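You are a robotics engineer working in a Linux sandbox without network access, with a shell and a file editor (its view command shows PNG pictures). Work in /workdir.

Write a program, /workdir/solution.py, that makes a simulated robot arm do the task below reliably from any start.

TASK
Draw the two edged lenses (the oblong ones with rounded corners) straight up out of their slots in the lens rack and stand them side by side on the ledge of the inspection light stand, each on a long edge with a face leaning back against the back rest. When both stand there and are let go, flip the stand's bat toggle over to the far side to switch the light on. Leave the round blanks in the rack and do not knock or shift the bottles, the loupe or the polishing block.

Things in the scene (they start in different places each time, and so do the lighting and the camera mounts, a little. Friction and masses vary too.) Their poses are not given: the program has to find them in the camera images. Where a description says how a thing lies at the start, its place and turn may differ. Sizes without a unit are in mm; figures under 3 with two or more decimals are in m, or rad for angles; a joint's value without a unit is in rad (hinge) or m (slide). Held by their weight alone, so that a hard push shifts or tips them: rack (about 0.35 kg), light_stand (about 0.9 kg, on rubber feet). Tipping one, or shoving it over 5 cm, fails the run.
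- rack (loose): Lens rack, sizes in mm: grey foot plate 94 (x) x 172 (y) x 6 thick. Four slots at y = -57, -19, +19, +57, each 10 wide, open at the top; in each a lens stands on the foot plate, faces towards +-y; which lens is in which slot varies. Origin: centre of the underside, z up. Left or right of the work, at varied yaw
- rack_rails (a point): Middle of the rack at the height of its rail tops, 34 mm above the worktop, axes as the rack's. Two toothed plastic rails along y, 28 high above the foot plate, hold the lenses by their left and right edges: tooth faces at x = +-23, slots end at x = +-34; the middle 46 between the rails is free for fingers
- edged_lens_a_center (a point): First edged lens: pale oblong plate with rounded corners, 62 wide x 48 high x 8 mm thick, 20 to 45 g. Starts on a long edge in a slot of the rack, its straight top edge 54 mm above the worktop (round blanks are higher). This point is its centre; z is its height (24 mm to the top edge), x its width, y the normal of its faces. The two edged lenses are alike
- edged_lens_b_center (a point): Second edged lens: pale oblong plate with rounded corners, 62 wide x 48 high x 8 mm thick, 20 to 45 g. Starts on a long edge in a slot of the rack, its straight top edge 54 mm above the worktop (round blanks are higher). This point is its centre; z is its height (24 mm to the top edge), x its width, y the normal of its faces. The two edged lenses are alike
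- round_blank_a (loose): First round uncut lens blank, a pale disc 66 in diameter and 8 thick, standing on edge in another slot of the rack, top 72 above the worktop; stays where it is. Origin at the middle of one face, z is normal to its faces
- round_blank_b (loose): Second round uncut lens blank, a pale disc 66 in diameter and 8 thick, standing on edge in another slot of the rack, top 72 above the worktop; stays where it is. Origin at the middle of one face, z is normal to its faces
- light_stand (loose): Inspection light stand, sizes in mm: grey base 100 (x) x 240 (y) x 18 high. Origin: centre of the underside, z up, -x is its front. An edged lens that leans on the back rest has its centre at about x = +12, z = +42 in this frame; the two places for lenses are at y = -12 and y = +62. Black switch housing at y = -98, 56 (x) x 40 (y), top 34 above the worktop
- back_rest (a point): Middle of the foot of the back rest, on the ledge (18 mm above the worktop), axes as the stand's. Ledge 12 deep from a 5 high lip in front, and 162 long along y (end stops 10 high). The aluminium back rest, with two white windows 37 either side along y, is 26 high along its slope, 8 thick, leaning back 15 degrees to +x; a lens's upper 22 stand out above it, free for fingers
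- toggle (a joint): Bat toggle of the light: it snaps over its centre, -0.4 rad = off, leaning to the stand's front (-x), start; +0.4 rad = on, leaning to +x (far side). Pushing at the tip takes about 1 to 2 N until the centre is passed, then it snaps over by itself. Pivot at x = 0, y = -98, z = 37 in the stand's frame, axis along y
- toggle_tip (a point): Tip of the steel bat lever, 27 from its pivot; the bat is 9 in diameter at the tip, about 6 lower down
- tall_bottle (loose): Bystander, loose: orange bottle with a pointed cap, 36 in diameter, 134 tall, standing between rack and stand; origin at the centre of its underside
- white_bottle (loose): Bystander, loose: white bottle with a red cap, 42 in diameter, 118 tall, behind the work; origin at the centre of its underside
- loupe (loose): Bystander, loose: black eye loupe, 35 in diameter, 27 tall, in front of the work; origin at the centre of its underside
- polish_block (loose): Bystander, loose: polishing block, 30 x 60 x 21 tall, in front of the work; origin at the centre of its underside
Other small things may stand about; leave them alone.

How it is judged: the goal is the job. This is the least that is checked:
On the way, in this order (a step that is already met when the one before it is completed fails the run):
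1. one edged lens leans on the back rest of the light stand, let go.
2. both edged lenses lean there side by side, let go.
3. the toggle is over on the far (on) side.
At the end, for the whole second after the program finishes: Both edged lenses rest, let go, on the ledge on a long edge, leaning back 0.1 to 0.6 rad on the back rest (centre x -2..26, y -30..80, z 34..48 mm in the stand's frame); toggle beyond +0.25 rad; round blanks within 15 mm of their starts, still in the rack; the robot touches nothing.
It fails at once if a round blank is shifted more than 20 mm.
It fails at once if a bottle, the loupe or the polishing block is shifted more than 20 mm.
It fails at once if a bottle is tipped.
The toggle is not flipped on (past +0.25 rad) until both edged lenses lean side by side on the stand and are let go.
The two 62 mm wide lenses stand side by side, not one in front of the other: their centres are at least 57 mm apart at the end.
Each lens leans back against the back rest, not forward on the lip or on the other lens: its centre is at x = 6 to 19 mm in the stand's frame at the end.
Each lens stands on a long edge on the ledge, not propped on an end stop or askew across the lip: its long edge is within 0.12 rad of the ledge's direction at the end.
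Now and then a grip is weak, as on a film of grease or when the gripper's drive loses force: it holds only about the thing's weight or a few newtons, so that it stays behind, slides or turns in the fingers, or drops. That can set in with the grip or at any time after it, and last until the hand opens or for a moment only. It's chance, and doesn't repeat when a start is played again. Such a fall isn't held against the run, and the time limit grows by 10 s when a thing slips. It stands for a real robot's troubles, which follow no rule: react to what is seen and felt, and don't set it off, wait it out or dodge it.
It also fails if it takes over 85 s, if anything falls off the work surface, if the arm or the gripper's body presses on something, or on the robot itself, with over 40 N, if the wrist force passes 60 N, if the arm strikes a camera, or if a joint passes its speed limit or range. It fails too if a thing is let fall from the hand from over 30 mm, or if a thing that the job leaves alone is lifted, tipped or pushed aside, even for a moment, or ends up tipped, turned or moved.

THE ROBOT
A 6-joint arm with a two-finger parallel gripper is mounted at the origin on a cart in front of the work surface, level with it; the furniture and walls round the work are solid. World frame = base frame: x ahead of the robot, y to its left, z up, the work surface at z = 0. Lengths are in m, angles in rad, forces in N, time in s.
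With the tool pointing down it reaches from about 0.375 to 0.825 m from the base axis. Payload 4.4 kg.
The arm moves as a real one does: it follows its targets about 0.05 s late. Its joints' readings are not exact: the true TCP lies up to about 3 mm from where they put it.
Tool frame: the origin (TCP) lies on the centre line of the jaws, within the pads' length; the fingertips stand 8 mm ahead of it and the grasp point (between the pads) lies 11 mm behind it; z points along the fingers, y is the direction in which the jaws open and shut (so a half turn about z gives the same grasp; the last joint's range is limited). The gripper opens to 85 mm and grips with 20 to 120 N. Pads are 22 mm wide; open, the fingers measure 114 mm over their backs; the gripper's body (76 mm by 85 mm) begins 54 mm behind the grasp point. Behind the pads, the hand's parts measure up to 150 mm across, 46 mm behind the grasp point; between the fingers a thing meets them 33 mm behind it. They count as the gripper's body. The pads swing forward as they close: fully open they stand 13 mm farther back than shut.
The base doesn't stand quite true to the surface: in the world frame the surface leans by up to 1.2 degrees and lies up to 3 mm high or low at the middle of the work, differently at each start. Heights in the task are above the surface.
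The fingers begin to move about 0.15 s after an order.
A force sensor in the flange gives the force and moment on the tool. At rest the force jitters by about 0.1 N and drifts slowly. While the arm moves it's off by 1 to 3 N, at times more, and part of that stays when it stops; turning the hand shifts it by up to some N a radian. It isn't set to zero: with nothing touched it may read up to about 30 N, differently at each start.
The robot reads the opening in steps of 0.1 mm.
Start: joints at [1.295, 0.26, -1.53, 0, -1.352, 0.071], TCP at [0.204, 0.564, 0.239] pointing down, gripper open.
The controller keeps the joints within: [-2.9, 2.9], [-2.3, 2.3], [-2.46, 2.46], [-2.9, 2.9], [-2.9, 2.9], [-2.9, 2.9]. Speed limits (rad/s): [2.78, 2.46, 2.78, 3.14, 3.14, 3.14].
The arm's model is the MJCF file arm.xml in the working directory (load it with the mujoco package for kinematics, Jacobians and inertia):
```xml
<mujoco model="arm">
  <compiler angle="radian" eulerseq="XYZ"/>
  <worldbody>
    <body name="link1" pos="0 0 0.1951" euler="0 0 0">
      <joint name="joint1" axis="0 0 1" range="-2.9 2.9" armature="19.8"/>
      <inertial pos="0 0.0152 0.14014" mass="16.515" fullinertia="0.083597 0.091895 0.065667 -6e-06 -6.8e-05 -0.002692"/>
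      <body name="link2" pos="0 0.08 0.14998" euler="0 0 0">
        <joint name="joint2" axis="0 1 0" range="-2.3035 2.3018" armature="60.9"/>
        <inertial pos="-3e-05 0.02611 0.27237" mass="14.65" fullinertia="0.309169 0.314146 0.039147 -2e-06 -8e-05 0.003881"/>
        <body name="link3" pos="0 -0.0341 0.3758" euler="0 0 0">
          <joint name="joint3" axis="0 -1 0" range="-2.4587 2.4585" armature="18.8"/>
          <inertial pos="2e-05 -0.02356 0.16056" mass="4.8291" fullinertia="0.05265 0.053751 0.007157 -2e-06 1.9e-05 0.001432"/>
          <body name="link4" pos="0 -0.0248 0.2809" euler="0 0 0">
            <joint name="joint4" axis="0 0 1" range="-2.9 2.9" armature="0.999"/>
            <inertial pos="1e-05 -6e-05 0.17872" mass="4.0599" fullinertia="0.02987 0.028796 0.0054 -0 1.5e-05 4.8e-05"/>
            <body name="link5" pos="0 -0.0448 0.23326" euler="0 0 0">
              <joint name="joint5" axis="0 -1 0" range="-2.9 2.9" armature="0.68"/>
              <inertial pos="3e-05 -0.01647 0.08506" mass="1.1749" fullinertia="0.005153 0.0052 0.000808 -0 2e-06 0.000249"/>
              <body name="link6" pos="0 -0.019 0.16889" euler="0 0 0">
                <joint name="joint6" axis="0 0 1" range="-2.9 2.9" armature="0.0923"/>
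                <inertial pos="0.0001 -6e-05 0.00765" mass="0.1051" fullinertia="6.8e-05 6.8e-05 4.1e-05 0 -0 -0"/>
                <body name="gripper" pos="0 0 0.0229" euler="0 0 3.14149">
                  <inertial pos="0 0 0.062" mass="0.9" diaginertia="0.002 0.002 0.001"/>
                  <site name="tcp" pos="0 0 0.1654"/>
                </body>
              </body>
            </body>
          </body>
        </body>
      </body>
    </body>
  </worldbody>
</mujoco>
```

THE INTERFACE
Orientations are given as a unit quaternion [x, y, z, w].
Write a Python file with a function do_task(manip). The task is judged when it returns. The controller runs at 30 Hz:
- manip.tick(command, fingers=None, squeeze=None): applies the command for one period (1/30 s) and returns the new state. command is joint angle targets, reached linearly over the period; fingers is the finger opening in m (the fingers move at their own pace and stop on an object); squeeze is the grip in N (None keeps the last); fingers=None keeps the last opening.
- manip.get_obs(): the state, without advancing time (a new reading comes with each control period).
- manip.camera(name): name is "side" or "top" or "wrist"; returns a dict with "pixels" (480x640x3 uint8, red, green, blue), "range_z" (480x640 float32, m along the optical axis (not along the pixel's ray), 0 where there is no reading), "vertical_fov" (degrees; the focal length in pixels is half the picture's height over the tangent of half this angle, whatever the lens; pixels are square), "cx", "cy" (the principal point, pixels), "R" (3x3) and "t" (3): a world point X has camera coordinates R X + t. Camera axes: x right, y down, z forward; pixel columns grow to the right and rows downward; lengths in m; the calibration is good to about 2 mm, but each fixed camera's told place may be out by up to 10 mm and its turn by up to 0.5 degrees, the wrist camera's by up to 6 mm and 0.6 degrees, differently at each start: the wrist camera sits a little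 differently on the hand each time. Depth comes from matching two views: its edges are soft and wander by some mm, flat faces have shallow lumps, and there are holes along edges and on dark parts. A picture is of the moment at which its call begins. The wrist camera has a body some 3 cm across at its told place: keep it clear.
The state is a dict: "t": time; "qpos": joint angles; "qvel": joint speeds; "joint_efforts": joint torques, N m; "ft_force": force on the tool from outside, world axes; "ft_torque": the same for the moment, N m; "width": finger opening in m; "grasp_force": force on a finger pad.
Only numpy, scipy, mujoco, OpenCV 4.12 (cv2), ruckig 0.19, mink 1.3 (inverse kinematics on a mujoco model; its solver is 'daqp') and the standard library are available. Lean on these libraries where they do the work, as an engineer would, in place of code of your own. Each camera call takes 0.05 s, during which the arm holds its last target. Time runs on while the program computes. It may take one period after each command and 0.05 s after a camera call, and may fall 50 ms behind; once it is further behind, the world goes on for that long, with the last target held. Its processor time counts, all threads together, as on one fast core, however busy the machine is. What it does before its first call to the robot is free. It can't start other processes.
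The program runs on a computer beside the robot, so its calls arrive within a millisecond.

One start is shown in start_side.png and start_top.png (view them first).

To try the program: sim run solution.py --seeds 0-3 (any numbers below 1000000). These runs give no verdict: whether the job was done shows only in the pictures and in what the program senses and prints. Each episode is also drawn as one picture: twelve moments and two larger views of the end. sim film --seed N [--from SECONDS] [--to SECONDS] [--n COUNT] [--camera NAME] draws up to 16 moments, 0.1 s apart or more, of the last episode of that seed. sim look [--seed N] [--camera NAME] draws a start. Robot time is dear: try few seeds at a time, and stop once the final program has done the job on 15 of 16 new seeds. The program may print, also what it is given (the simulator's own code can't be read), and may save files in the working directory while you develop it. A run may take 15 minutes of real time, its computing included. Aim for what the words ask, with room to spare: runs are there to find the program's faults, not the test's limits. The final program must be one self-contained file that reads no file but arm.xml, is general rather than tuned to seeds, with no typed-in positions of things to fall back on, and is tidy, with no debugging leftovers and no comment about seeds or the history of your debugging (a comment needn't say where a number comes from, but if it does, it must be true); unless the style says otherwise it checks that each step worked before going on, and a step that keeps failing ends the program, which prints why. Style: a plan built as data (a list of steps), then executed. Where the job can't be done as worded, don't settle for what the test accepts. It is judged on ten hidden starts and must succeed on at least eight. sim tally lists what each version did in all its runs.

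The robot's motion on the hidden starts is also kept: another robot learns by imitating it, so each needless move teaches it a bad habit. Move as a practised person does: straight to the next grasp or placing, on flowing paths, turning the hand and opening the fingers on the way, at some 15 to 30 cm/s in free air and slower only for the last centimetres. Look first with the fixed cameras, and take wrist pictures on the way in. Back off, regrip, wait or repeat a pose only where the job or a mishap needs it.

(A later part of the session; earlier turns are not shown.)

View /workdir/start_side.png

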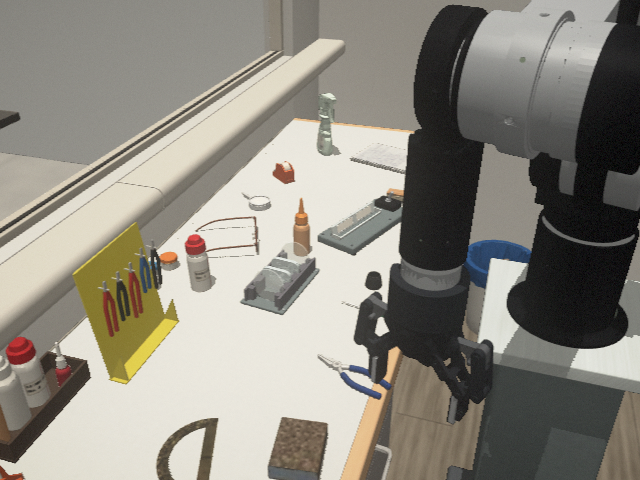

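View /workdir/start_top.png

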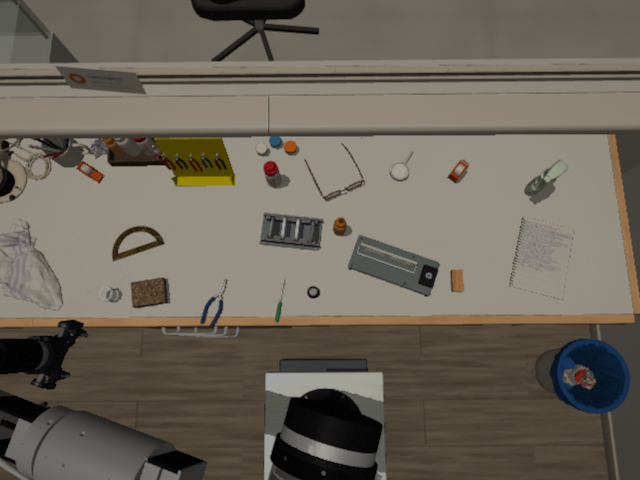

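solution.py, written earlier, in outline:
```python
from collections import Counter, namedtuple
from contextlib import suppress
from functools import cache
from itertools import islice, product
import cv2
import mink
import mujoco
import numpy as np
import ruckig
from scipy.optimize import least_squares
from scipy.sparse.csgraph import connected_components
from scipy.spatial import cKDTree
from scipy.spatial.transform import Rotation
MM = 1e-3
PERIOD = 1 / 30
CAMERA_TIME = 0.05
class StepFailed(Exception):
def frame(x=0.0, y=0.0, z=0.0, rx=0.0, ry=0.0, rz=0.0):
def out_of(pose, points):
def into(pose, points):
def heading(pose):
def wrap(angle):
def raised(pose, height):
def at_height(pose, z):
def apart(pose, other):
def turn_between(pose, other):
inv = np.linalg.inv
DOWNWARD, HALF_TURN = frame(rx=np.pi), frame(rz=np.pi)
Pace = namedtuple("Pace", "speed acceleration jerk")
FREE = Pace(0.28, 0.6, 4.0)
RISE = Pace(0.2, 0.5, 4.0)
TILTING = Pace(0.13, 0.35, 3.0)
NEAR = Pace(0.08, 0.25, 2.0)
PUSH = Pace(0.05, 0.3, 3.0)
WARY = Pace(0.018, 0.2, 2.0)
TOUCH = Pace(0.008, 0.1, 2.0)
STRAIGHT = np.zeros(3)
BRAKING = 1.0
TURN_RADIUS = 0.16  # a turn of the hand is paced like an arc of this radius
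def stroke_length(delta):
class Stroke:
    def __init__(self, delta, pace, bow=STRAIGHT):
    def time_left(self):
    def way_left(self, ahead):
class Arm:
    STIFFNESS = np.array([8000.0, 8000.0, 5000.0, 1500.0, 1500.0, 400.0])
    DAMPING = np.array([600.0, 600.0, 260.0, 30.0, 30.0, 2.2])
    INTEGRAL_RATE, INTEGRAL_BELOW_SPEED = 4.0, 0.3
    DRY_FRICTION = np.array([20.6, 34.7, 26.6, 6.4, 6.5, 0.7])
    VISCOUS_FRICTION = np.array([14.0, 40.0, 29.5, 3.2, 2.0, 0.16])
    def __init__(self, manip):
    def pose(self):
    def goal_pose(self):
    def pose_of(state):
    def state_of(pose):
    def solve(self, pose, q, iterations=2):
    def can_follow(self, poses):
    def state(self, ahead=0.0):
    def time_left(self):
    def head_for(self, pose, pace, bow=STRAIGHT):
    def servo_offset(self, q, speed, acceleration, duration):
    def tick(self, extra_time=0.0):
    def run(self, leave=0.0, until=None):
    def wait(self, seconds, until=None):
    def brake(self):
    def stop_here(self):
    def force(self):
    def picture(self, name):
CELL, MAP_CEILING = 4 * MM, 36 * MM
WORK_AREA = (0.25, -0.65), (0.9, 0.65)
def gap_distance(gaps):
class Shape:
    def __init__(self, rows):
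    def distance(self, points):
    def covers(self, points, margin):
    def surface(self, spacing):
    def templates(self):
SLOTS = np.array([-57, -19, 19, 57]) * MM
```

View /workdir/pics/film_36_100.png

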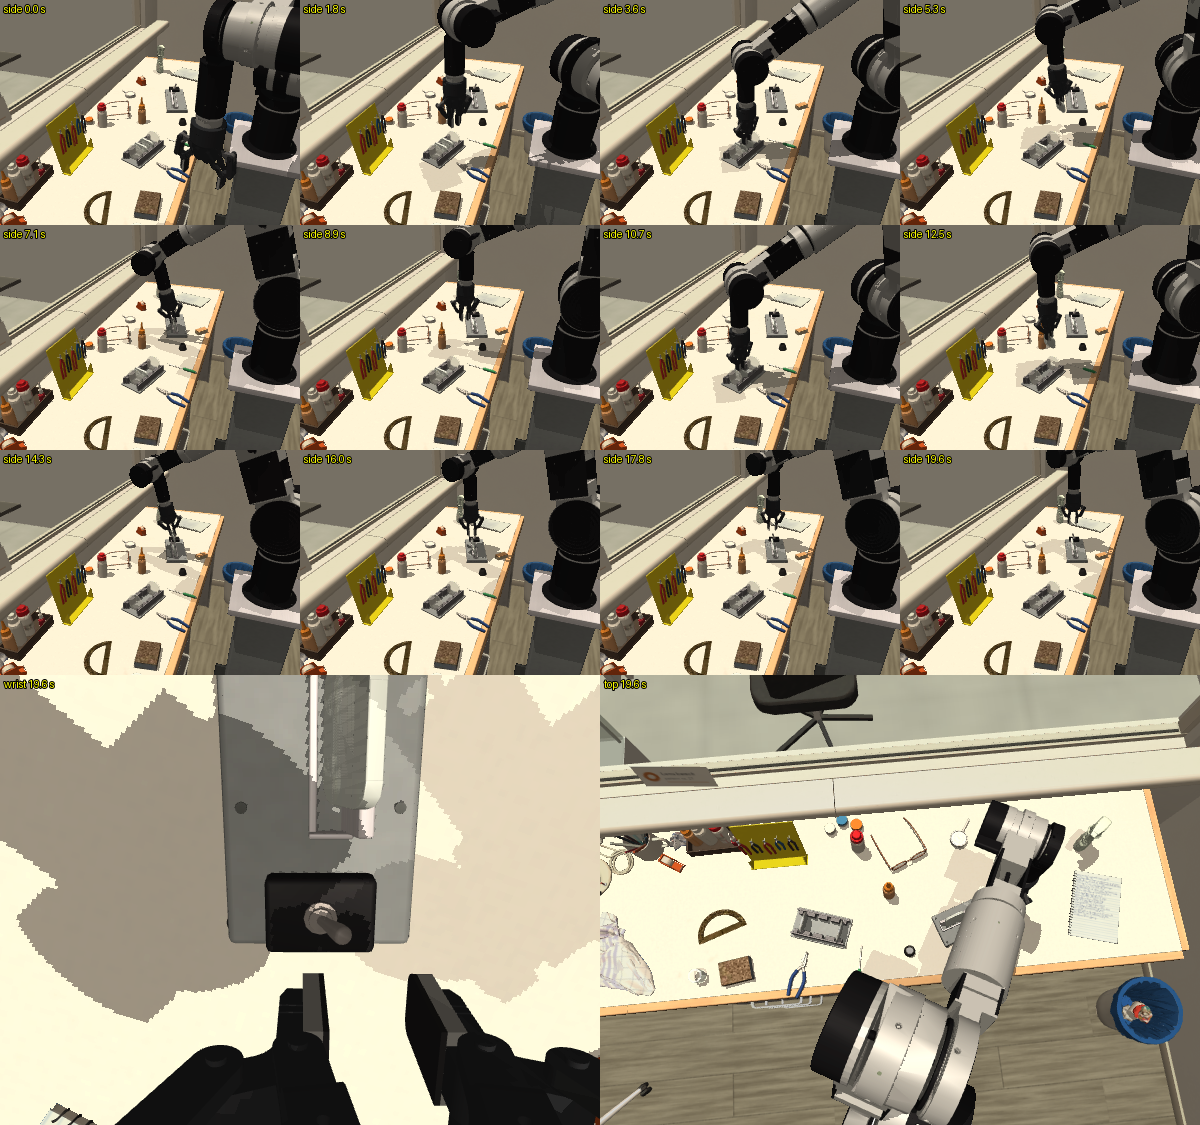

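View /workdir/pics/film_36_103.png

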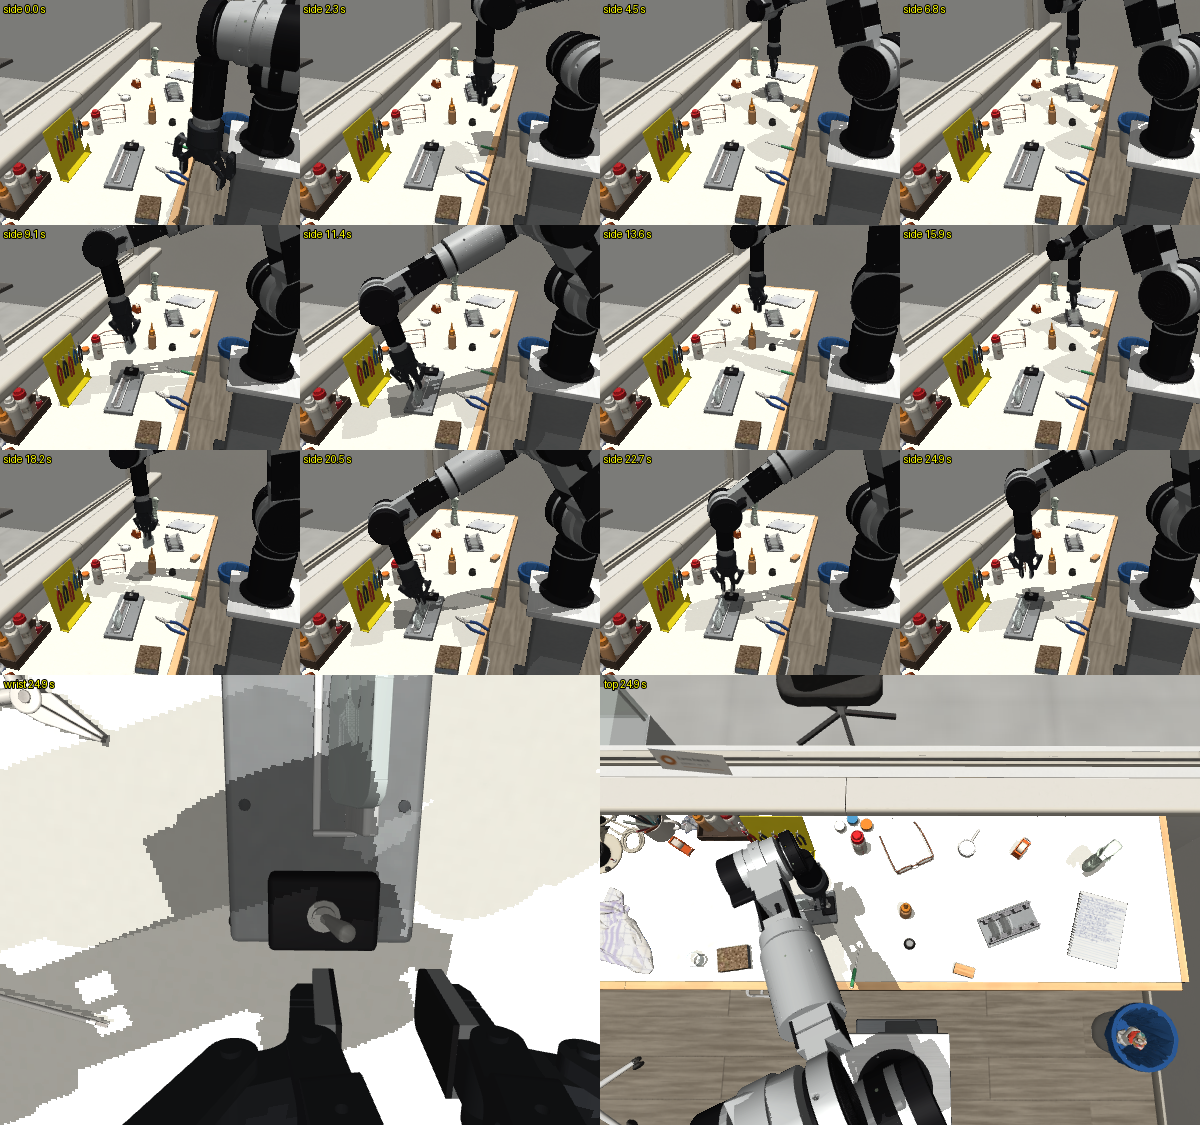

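```bash
cd /workdir && sim run solution.py --seeds 104-107
```

```text
seed 104: ran (19.39 s, 0.23 s of it while the program computed)
  peaks (forces smoothed over 0.04 s; joint_speed as a share of its limit): {'wrist_N': 13.96, 'joint_speed': 0.76}
  printed:
    Both lenses stand on the ledge and the toggle is on.
seed 105: ran (20.81 s, 0.17 s of it while the program computed)
  peaks (forces smoothed over 0.04 s; joint_speed as a share of its limit): {'wrist_N': 11.39, 'joint_speed': 0.44}
  printed:
    Both lenses stand on the ledge and the toggle is on.
seed 106: ran (24.05 s, 0.17 s of it while the program computed)
  peaks (forces smoothed over 0.04 s; joint_speed as a share of its limit): {'wrist_N': 9.92, 'joint_speed': 0.29}
  printed:
    6.0 s, fetch the first lens: the lens slipped out of the fingers
    Both lenses stand on the ledge and the toggle is on.
seed 107: ran (20.74 s, 0.17 s of it while the program computed)
  peaks (forces smoothed over 0.04 s; joint_speed as a share of its limit): {'wrist_N': 13.25, 'joint_speed': 0.54}
  printed:
    Both lenses stand on the ledge and the toggle is on.
seed 104 drawn, picture: /workdir/pics/film_40_104.png
seed 105 drawn, picture: /workdir/pics/film_40_105.png
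seed 106 drawn, picture: /workdir/pics/film_40_106.png
seed 107 drawn, picture: /workdir/pics/film_40_107.png
4 run
```

```bash
cd /workdir && cat dev/fake.py | head -60; sed -n 1,40p dev/t9.py
```

View /workdir/pics/film_40_104.png

View /workdir/pics/film_40_106.png

```text
import numpy as np, mujoco
class Fake:
    KP=np.array([8000,8000,5000,1500,1500,400.]);KD=np.array([600,600,260,30,30,2.2])
    def __init__(s,q0=[1.295,0.26,-1.53,0,-1.352,0.071]):
        s.m=m=mujoco.MjModel.from_xml_path('arm.xml');m.opt.timestep=1/1200;m.dof_frictionloss[:]=[20.6,34.7,26.6,6.4,6.5,.71];m.dof_damping[:]=[14,40,29.5,3.2,1.95,.16]
        m.dof_solimp[:,:2]=.9999;m.dof_solref[:,0]=.004
        s.d=mujoco.MjData(m);s.g=mujoco.MjData(m);s.d.qpos[:]=q0;s.h=[np.array(q0,float)]*100;s.I=np.zeros(6);s.log=[]
    def adv(s,c,n):
        a=s.h[-1]
        for i in range(n):
            s.h.append(a+(c-a)*(i+1)/n);r=s.h[-52];rv=(s.h[-42]-s.h[-62])*60
            e=r-s.d.qpos
            if abs(rv).max()<.3:s.I+=4*e/1200
            if i%5==0: s.g.qpos[:]=s.d.qpos;mujoco.mj_forward(s.m,s.g)
            s.d.qfrc_applied[:]=s.KP*(e+s.I)+s.KD*(rv-s.d.qvel)+s.g.qfrc_bias;mujoco.mj_step(s.m,s.d)
            if i%10==9:s.log.append(np.r_[s.d.time,s.d.site_xpos[0]])
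    def tick(s,c,f=None,q=None): s.adv(np.array(c),40);return s.get_obs()
    def camera(s,n): s.adv(s.h[-1],60)
    def get_obs(s): return dict(t=s.d.time,qpos=s.d.qpos.copy(),qvel=s.d.qvel.copy(),ft_force=np.zeros(3))
exec(open('dev/lib.py').read())
from fake import Fake
def load(fn,si):
    d=pickle.load(open(fn,'rb'));p=d['pics'];j=Job(Fake());b,j.stand,r,j.afar=survey(p[1][1])[:4];W=WristCamera(p[0][1],H(p[0][2]['qpos']),p[0][2]['width'],b)
    V=[W.view(k) for n,k,o,i in p[2:]];j.rack=search_near(RACK,V[0],r);j.see_rack(V[0]);s=frame(*(j.rack-r)[:3,3]);j.afar=out_of(s,j.afar);j.stand=s@j.stand
    t=slot_tops(V[0],j.rack);j.blanks=list(np.flatnonzero(t>.063));j.edged=list(np.flatnonzero(t<.063))[1:]
    if si:j.see_stand(V[si])
    return j,V
def plan(j,L,y):
    useful=[g for g in LEDGE_GRASPS if j.ledge_place(g) is not None]
    for w in j.ways_to_take(L,useful):return 'direct',Arm.state_of(w[0]@w[1].hand)
    n=0
    for pose,g in islice(j.ways_to_take(L,OTHER_GRASPS+LEDGE_GRASPS),4):
        r=j.resting_place(pose,g,useful[:10]);n+=1
        if r is not None:return 'staged',Arm.state_of(pose@g.hand),r[:3,3]
    return 'none',n
if __name__=='__main__':
  for fn,si,I in(('data/run_15486_1817.pkl',2,(6,7)),('data/run_15533_1818.pkl',0,range(3,10)),('data/run_15569_1816.pkl',2,(6,8))):
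    j,V=load(fn,si)
    for i in I:
        t=time.process_time();v=V[i];S=j.scene=j.scene_in(v);L=find_lens(v,S.loose,S.solids,j.afar);t1=time.process_time()
        if L is None:print(i,None,t1-t);continue
        S.leave_out(L);L=laid_flat(L,v.bench);print(i,L[:3,3]*1e3,plan(j,L,.062),t1-t,time.process_time()-t1)
  for fn in sorted(glob.glob('data/start*')):
    d=pickle.load(open(fn,'rb'));t=time.process_time();b,s,r,afar=survey(d['top']);t=time.process_time()-t;tall=cKDTree(afar[afar[:,2]>.055,:2])
    print(round(t,2),len(afar),[bow_past((r@in_slot(k))[:2,3],(s@on_ledge(y))[:2,3],tall,.192) for k in(0,3) for y in(.062,-.012)])
```

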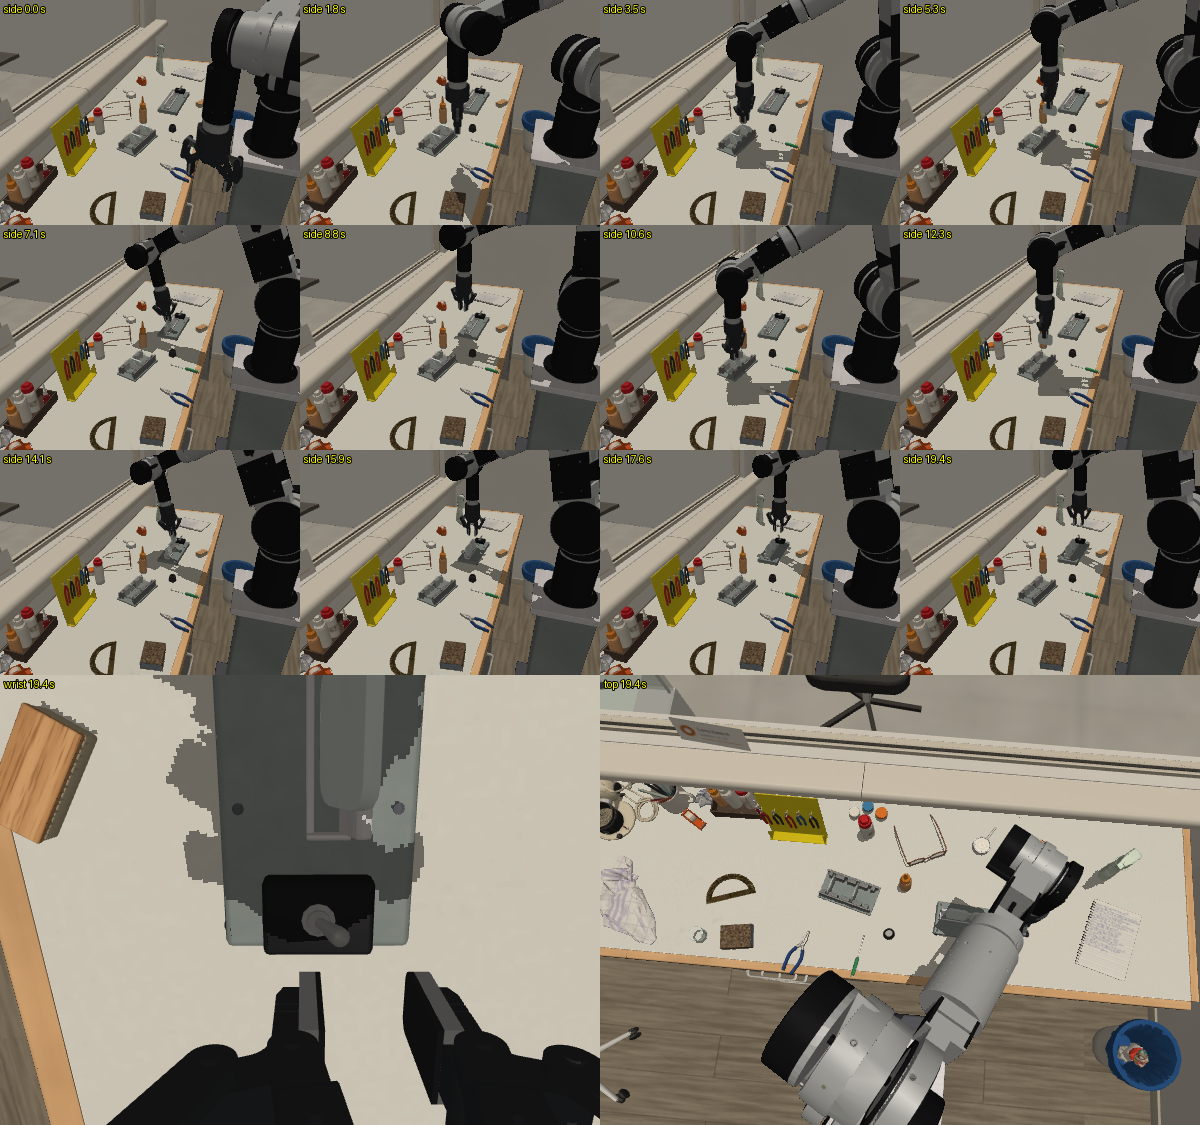

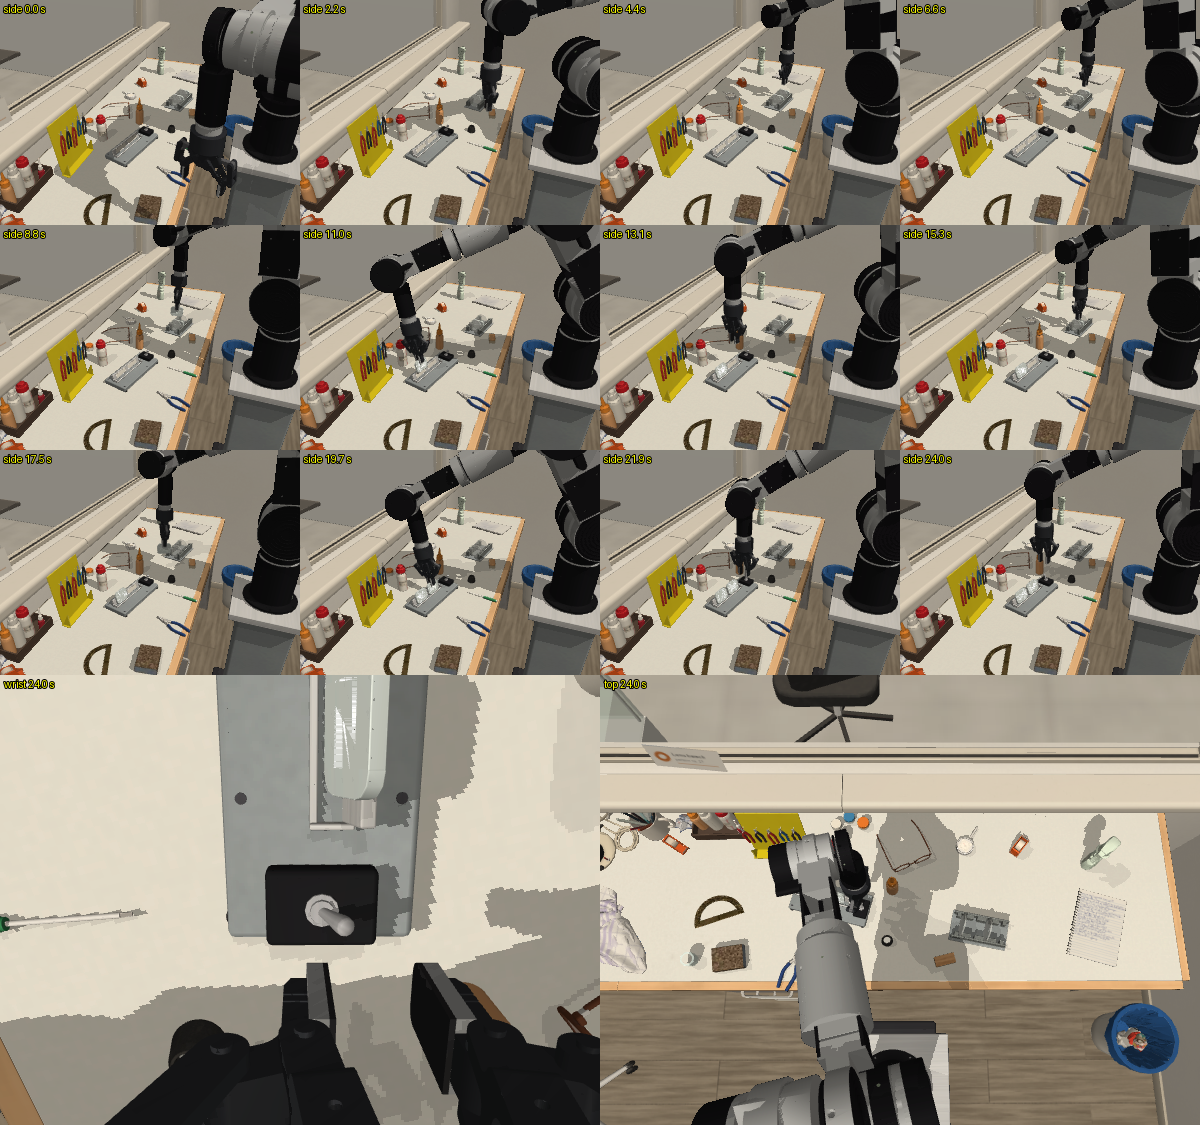

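```bash
cd /workdir && cat > /tmp/js.py <<'E'
import sys; sys.path[:0]=['/workdir','/workdir/dev']
from solution import *
from fake import Fake
lim=np.array([2.78,2.46,2.78,3.14,3.14,3.14])
class F(Fake):
    def adv(s,c,n):
        a=s.h[-1]
        for k in range(n//10):
            Fake.adv(s,a+(c-a)*(k+1)/(n//10),10); s.v.append(s.d.qvel/lim)
rng=np.random.default_rng(1); out=[]
for i in range(70):
    f=F(); f.v=[]; j=Job(f); side=rng.choice((-1,1))
    j.rack=frame(rng.uniform(.42,.62),side*rng.uniform(.12,.34),rz=rng.uniform(-.7,.7)); j.stand=frame(.52,-side*.25,rz=rng.uniform(-.5,.5))
    over=j.facing_rack(j.rack@frame(z=BOTTLE_TOP+.045)@DOWNWARD)
    j.travel(over,FREE,.55); j.travel(raised(over,-.05),RISE,.55); j.arm.picture('wrist'); j.arm.run(); j.arm.wait(.2)
    v=np.abs(np.array(f.v)); k=np.unravel_index(v.argmax(),v.shape); sm=np.array([np.convolve(v[:,a],np.ones(5)/5,'same') for a in range(6)])
    out.append((v.max(),sm.max(),k[1],k[0]/120,len(v)/120,*j.rack[:2,3],heading(j.rack),heading(j.stand)))
np.set_printoptions(precision=2,suppress=True,linewidth=150); print(np.array(sorted(out))[-12:])
E
python /tmp/js.py
```

```text
[[ 0.41  0.41  5.    1.72  2.85  0.48  0.15 -0.64 -0.33]
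 [ 0.42  0.42  5.    1.1   2.75  0.57  0.27 -0.52 -0.12]
 [ 0.43  0.43  5.    1.68  2.75  0.47  0.18 -0.6  -0.24]
 [ 0.44  0.44  5.    0.86  2.65  0.58  0.33 -0.49 -0.02]
 [ 0.45  0.45  5.    1.07  2.68  0.56  0.29 -0.43  0.3 ]
 [ 0.46  0.46  5.    1.2   2.58  0.52  0.29 -0.49  0.32]
 [ 0.47  0.47  5.    1.27  2.68  0.53  0.26 -0.35 -0.1 ]
 [ 0.51  0.51  5.    1.5   2.55  0.44  0.23 -0.4  -0.37]
 [ 0.52  0.52  5.    1.36  2.42  0.44  0.28 -0.44 -0.11]
 [ 0.53  0.53  5.    1.38  2.45  0.47  0.29 -0.31 -0.01]
 [ 0.55  0.55  5.    1.13  2.35  0.48  0.34 -0.33  0.35]
 [ 0.58  0.58  5.    1.32  2.42  0.47  0.31 -0.15  0.47]]
```

```bash
cd /workdir && cat > /tmp/js2.py <<'E'
import sys; sys.path[:0]=['/workdir','/workdir/dev']
from solution import *
from fake import Fake
lim=np.array([2.78,2.46,2.78,3.14,3.14,3.14])
class F(Fake):
    def adv(s,c,n):
        a=s.h[-1]
        for k in range(n//10):
            Fake.adv(s,a+(c-a)*(k+1)/(n//10),10); s.v.append(s.d.qvel/lim)
rng=np.random.default_rng(1); out=[]
for i in range(60):
    f=F(); f.v=[]; j=Job(f); side=1 if i%4 else -1
    j.rack=frame(rng.uniform(.44,.6),side*rng.uniform(.12,.3),rz=rng.uniform(-.6,.6)); j.stand=frame(rng.uniform(.46,.58),-side*rng.uniform(.2,.3),rz=rng.uniform(-.4,.4))
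    j.tall=cKDTree([[.9,0]])
    rough=j.facing_rack(j.rack@in_slot(rng.integers(4))@RACK_GRASP.hand)
    j.travel(overhead(rough,LOW_ROAD),FREE,0); f.v=[]
    hand=j.stand@on_ledge(.062)@RACK_GRASP.hand
    j.cross_to(hand); j.travel(raised(hand,HOVER),RISE,LOOK_AHEAD); n=len(f.v); j.arm.picture('wrist'); j.arm.run()
    j.travel(overhead(hand,LOW_ROAD,0),RISE,.3); j.cross_to(rough); j.travel(raised(rough,HOVER),RISE,LOOK_AHEAD); j.arm.picture('wrist'); j.arm.run();j.arm.wait(.2)
    v=np.abs(np.array(f.v)); k=np.unravel_index(v.argmax(),v.shape)
    out.append((v.max(),v[:n].max(),k[1],k[0]/120,n/120,*j.rack[:2,3],heading(j.rack),heading(j.stand),Arm.state_of(rough)[5]))
np.set_printoptions(precision=2,suppress=True,linewidth=150); print(np.array(sorted(out))[-14:])
E
python /tmp/js2.py; python - <<'E'
import pickle,glob,sys
sys.path[:0]=['/workdir']
from solution import *
for fn in sorted(glob.glob('data/start*')):
    d=pickle.load(open(fn,'rb'));b,s,r,a=survey(d['top']);print(np.round([*r[:2,3],heading(r),*s[:2,3],heading(s)],2))
for fn in sorted(glob.glob('data/run*')):
    try:
        d=pickle.load(open(fn,'rb'));b,s,r,a=survey(d['pics'][1][1]);print(np.round([*r[:2,3],heading(r),*s[:2,3],heading(s)],2))
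    except Exception as e: pass
E
```

```text
[[ 0.55  0.55  5.    0.67  2.03  0.51  0.24 -0.05  0.18 -0.05]
 [ 0.55  0.55  5.    0.65  1.57  0.59  0.15  0.01 -0.18  0.01]
 [ 0.56  0.56  5.    0.63  1.63  0.52  0.13  0.4   0.25  0.4 ]
 [ 0.56  0.56  5.    0.62  1.47  0.45  0.17  0.32 -0.1   0.32]
 [ 0.58  0.58  5.    0.66  1.7   0.59  0.26 -0.19 -0.13 -0.19]
 [ 0.58  0.58  5.    0.65  1.77  0.58  0.2   0.11  0.34  0.11]
 [ 0.6   0.6   5.    0.66  1.7   0.59  0.21 -0.24 -0.1  -0.24]
 [ 0.62  0.62  5.    0.63  1.7   0.56  0.17 -0.02  0.18 -0.02]
 [ 0.63  0.63  5.    0.63  1.5   0.55  0.16 -0.18 -0.3  -0.18]
 [ 0.67  0.67  5.    0.65  1.57  0.54  0.13 -0.38 -0.27 -0.38]
 [ 0.69  0.69  5.    0.62  1.2   0.5   0.14  0.12 -0.17  0.12]
 [ 0.73  0.73  5.    0.62  1.27  0.51  0.14  0.16  0.25  0.16]
 [ 0.74  0.74  5.    0.63  1.37  0.51  0.19 -0.03  0.05 -0.03]
 [ 0.75  0.75  5.    0.63  1.47  0.59  0.19 -0.25  0.19 -0.25]]
[ 0.43 -0.12  0.7   0.58  0.33 -0.09]
[ 0.59 -0.24  0.09  0.52  0.29 -0.26]
[ 0.51  0.11 -0.61  0.54 -0.25  0.17]
[ 0.51  0.13 -0.79  0.47 -0.17 -0.35]
[ 0.59  0.27  0.35  0.49 -0.26 -0.09]
[ 0.58 -0.25  0.09  0.53  0.33 -0.35]
[ 0.53  0.33 -0.35  0.51 -0.25 -0.26]
[ 0.53 -0.09 -0.26  0.51  0.35  0.26]
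[ 0.43 -0.12  0.7   0.58  0.33 -0.09]
[ 0.51  0.11 -0.61  0.54 -0.25  0.17]
[ 0.51  0.13 -0.79  0.47 -0.16 -0.35]
[ 0.58 -0.25  0.09  0.53  0.33 -0.35]
[ 0.53  0.32 -0.26  0.51 -0.25 -0.26]
[ 0.59 -0.24  0.09  0.52  0.28 -0.26]
[ 0.58 -0.25  0.09  0.53  0.33 -0.35]
[ 0.59  0.26  0.44  0.49 -0.25 -0.09]
[ 0.53  0.32 -0.26  0.51 -0.25 -0.26]
[ 0.6   0.1  -0.7   0.59 -0.21  0.26]
[ 0.53 -0.05  0.44  0.61  0.28  0.35]
[ 0.53 -0.09 -0.17  0.51  0.35  0.26]
[ 0.51  0.18  0.17  0.56 -0.2  -0.09]
[ 0.54  0.1  -1.05  0.45 -0.27 -0.26]
[ 0.54 -0.12 -0.35  0.51  0.31 -0.26]
[ 0.48 -0.23 -0.35  0.55  0.11 -0.44]
[ 0.43 -0.26 -0.17  0.58  0.33  0.17]
[ 0.54  0.1  -1.05  0.45 -0.27 -0.26]
[ 0.43 -0.26 -0.17  0.58  0.33  0.17]
[ 0.43 -0.26 -0.17  0.58  0.33  0.17]
```

```bash
cd /workdir && sim run solution.py --seeds 108-111
```

```text
seed 108: ran (20.04 s, 0.14 s of it while the program computed)
  peaks (forces smoothed over 0.04 s; joint_speed as a share of its limit): {'wrist_N': 10.67, 'joint_speed': 0.62}
  printed:
    Both lenses stand on the ledge and the toggle is on.
seed 109: ran (20.58 s, 0.15 s of it while the program computed)
  peaks (forces smoothed over 0.04 s; joint_speed as a share of its limit): {'wrist_N': 11.92, 'joint_speed': 0.31}
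  printed:
    Both lenses stand on the ledge and the toggle is on.
seed 110: ran (21.04 s, 0.21 s of it while the program computed)
  peaks (forces smoothed over 0.04 s; joint_speed as a share of its limit): {'wrist_N': 8.28, 'joint_speed': 0.34}
  printed:
    Both lenses stand on the ledge and the toggle is on.
seed 111: ran (21.04 s, 0.14 s of it while the program computed)
  peaks (forces smoothed over 0.04 s; joint_speed as a share of its limit): {'wrist_N': 10.19, 'joint_speed': 0.51}
  printed:
    Both lenses stand on the ledge and the toggle is on.
seed 108 drawn, picture: /workdir/pics/film_44_108.png
seed 109 drawn, picture: /workdir/pics/film_44_109.png
seed 110 drawn, picture: /workdir/pics/film_44_110.png
seed 111 drawn, picture: /workdir/pics/film_44_111.png
4 run
```

```bash
cd /workdir && sim run solution.py --seeds 112-115; sim tally; md5sum solution.py
```

```text
seed 112: ran (20.08 s, 0.18 s of it while the program computed)
  peaks (forces smoothed over 0.04 s; joint_speed as a share of its limit): {'wrist_N': 9.76, 'joint_speed': 0.48}
  printed:
    Both lenses stand on the ledge and the toggle is on.
seed 113: ran (20.1 s, 0.17 s of it while the program computed)
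  peaks (forces smoothed over 0.04 s; joint_speed as a share of its limit): {'wrist_N': 11.62, 'joint_speed': 0.67}
  printed:
    Both lenses stand on the ledge and the toggle is on.
seed 114: ran (20.56 s, 0.19 s of it while the program computed)
  peaks (forces smoothed over 0.04 s; joint_speed as a share of its limit): {'wrist_N': 12.03, 'joint_speed': 0.42}
  printed:
    Both lenses stand on the ledge and the toggle is on.
seed 115: ran (21.04 s, 0.21 s of it while the program computed)
  peaks (forces smoothed over 0.04 s; joint_speed as a share of its limit): {'wrist_N': 14.78, 'joint_speed': 0.3}
  printed:
    Both lenses stand on the ledge and the toggle is on.
seed 112 drawn, picture: /workdir/pics/film_48_112.png
seed 113 drawn, picture: /workdir/pics/film_48_113.png
seed 114 drawn, picture: /workdir/pics/film_48_114.png
seed 115 drawn, picture: /workdir/pics/film_48_115.png
4 run
version 1, dev/grab.py: 8 runs, on seeds 0-7; peak wrist force 0 N, highest fall 0 mm, largest shift of a thing to be left alone 2 mm
version 2, dev/look.py: 4 runs, on seeds 0-3; peak wrist force 2 N, highest fall 0 mm, largest shift of a thing to be left alone 2 mm
version 3, dev/run.py: 2 runs, on seeds 0-1; peak wrist force 52 N, highest fall 0 mm, largest shift of a thing to be left alone 1 mm
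version 4, dev/run.py: 4 runs, on seeds 2-5; peak wrist force 24 N, highest fall 0 mm, largest shift of a thing to be left alone 1 mm
version 5, dev/run.py: 3 runs, on seeds 4-6; peak wrist force 32 N, highest fall 119 mm, largest shift of a thing to be left alone 1 mm
version 6, dev/run.py: 4 runs, on seeds 7-10; peak wrist force 35 N, highest fall 59 mm, largest shift of a thing to be left alone 1 mm
version 7, dev/run.py: 4 runs, on seeds 11-14; peak wrist force 60 N, highest fall 39 mm, largest shift of a thing to be left alone 2 mm
version 8, dev/run.py: 2 runs, on seeds 11,14; peak wrist force 12 N, highest fall 43 mm, largest shift of a thing to be left alone 1 mm
version 9, dev/run.py: 1 runs, on seeds 14; peak wrist force 11 N, highest fall 38 mm, largest shift of a thing to be left alone 0 mm
version 10, solution.py as it stands: 16 runs, on seeds 100-115; peak wrist force 15 N, highest fall 4 mm, largest shift of a thing to be left alone 2 mm
5b0fee23a56d61ec2e8b2b36a93b9b52  solution.py
```

```bash
cd /workdir && python - <<'E'
import cv2,glob,numpy as np
for part,seeds in enumerate((range(100,108),range(108,116))):
    T=[]
    for s in seeds:
        im=cv2.imread(sorted(glob.glob(f'pics/film_*_{s}.png'))[-1])
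        a=cv2.resize(im[500:660,970:1130],(400,400),interpolation=cv2.INTER_CUBIC); w=cv2.resize(im[675:975,200:460],(347,400))
        t=np.hstack([a,w]); cv2.putText(t,str(s),(5,25),0,.9,(0,0,255),2); T.append(t)
    cv2.imwrite(f'pics/ends{part}.png',np.vstack([np.hstack(T[i:i+2]) for i in range(0,8,2)]))
E
```

View /workdir/pics/ends0.png

View /workdir/pics/ends1.png

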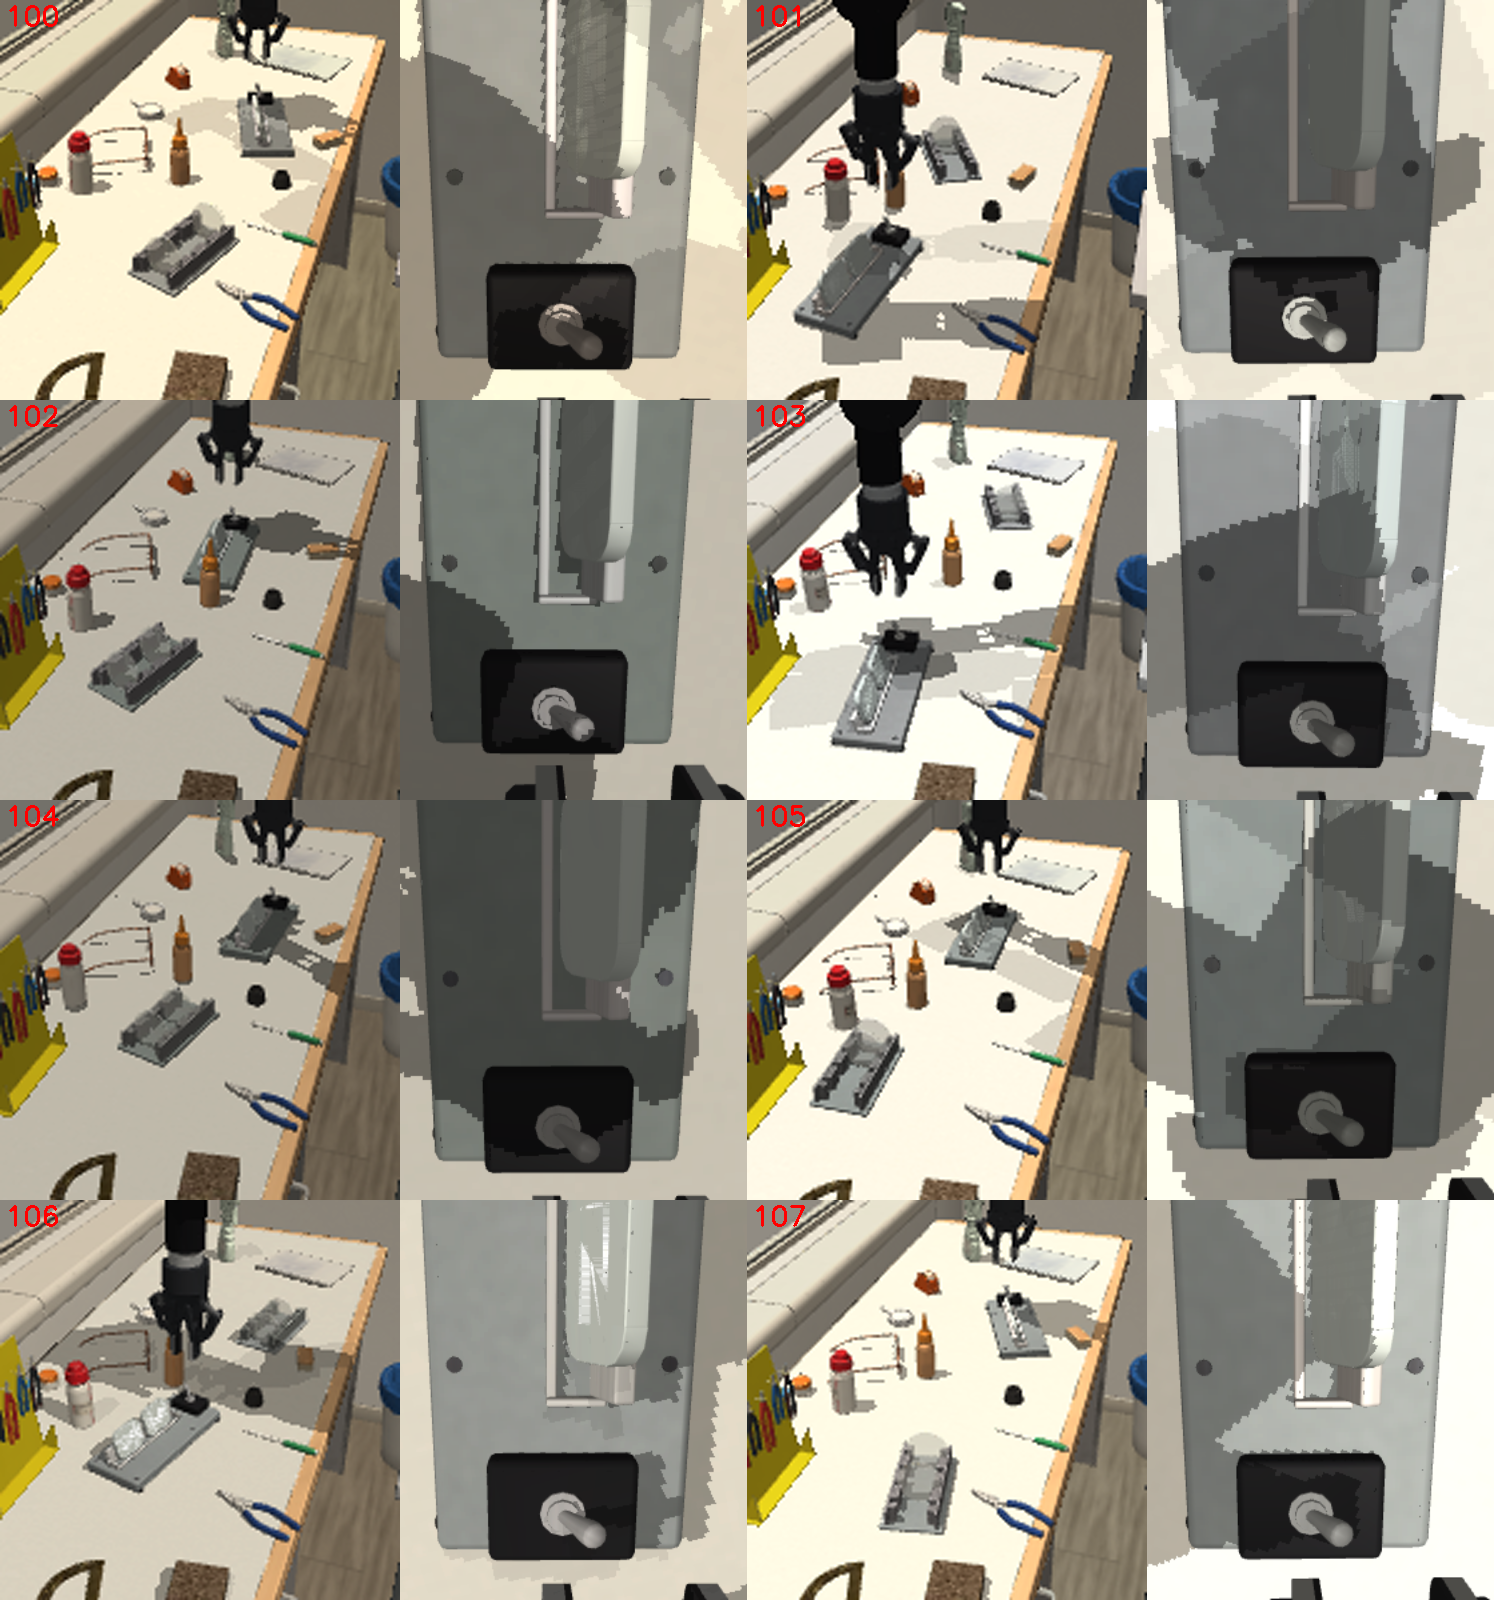

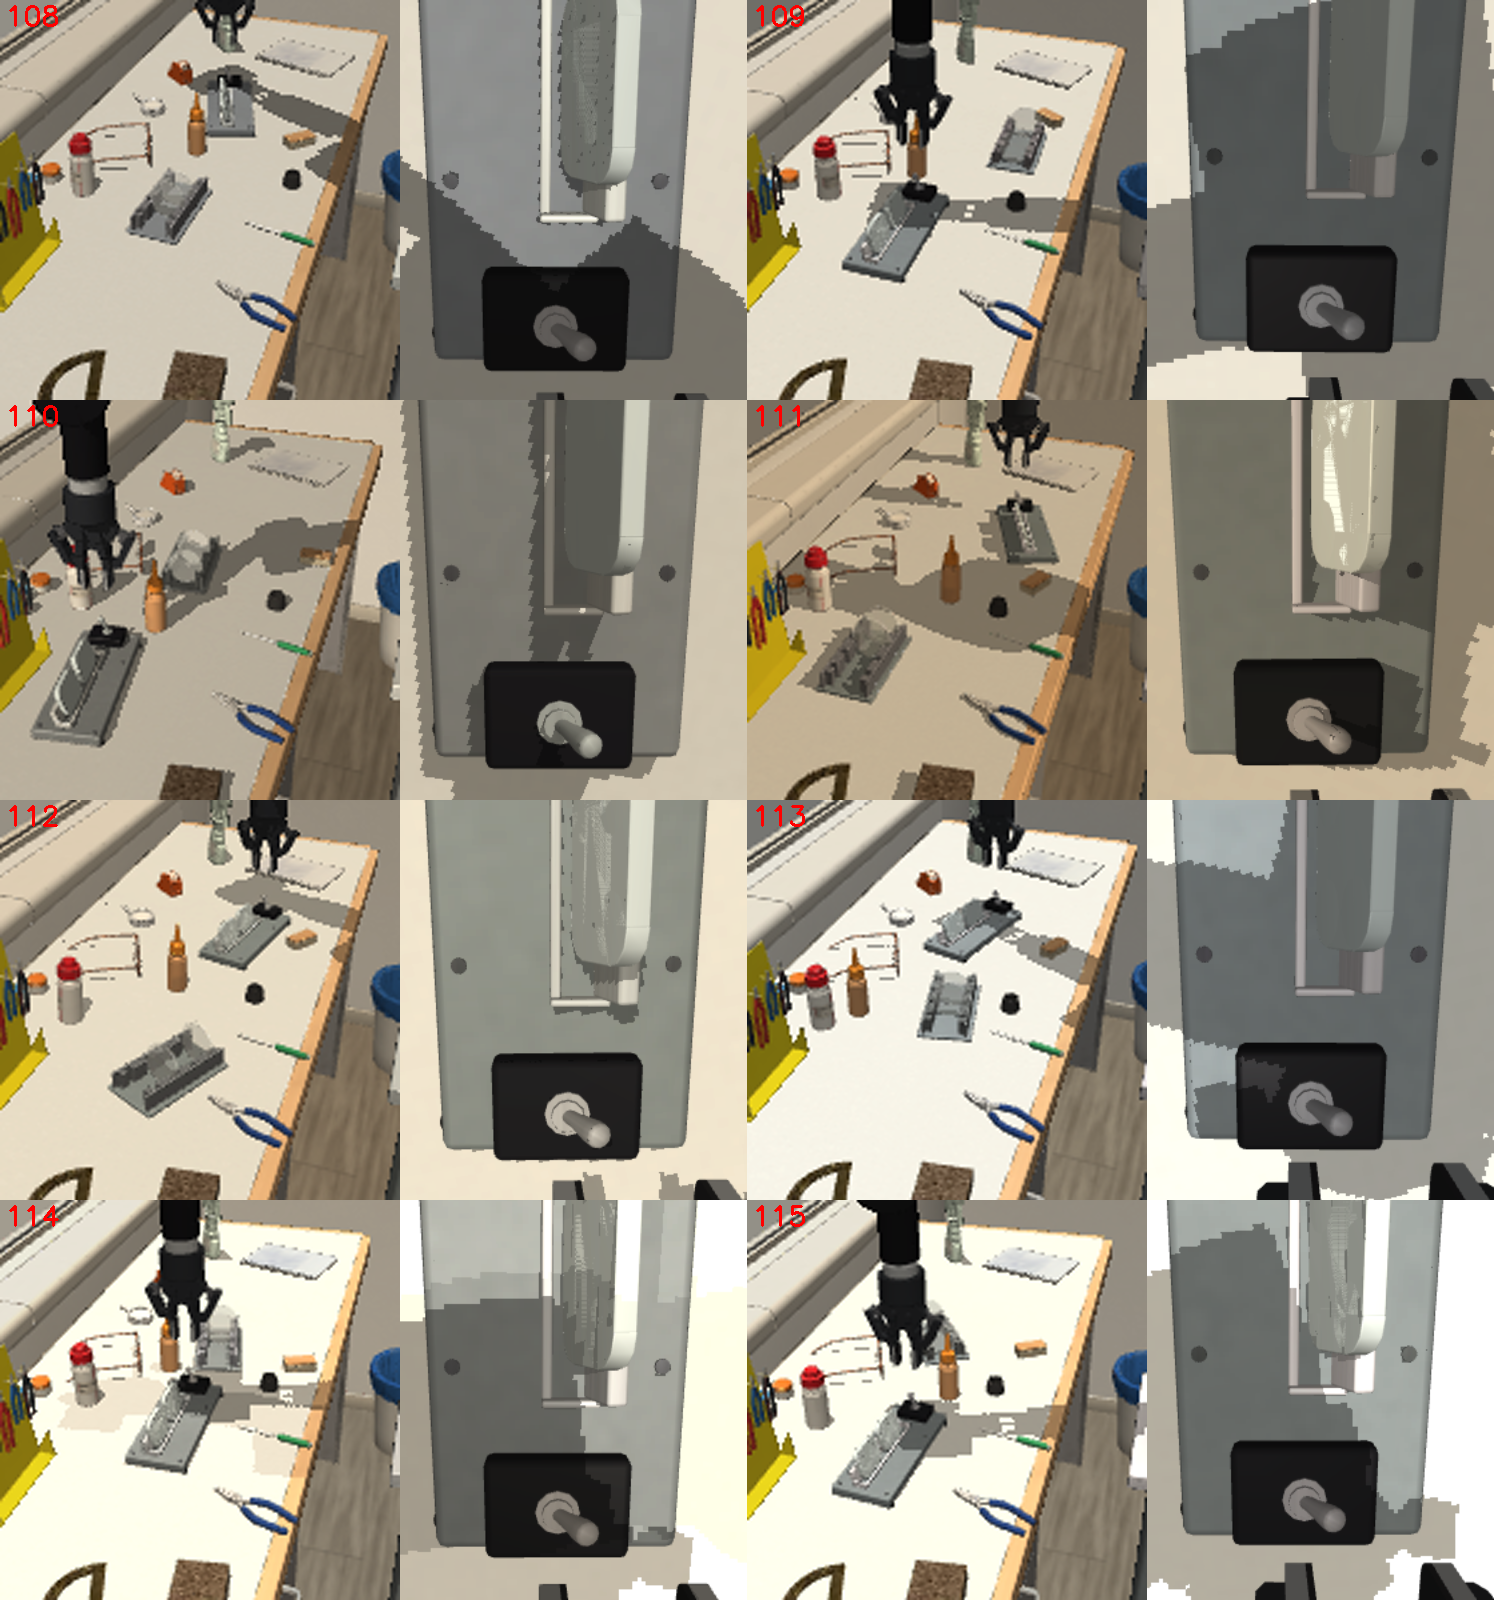

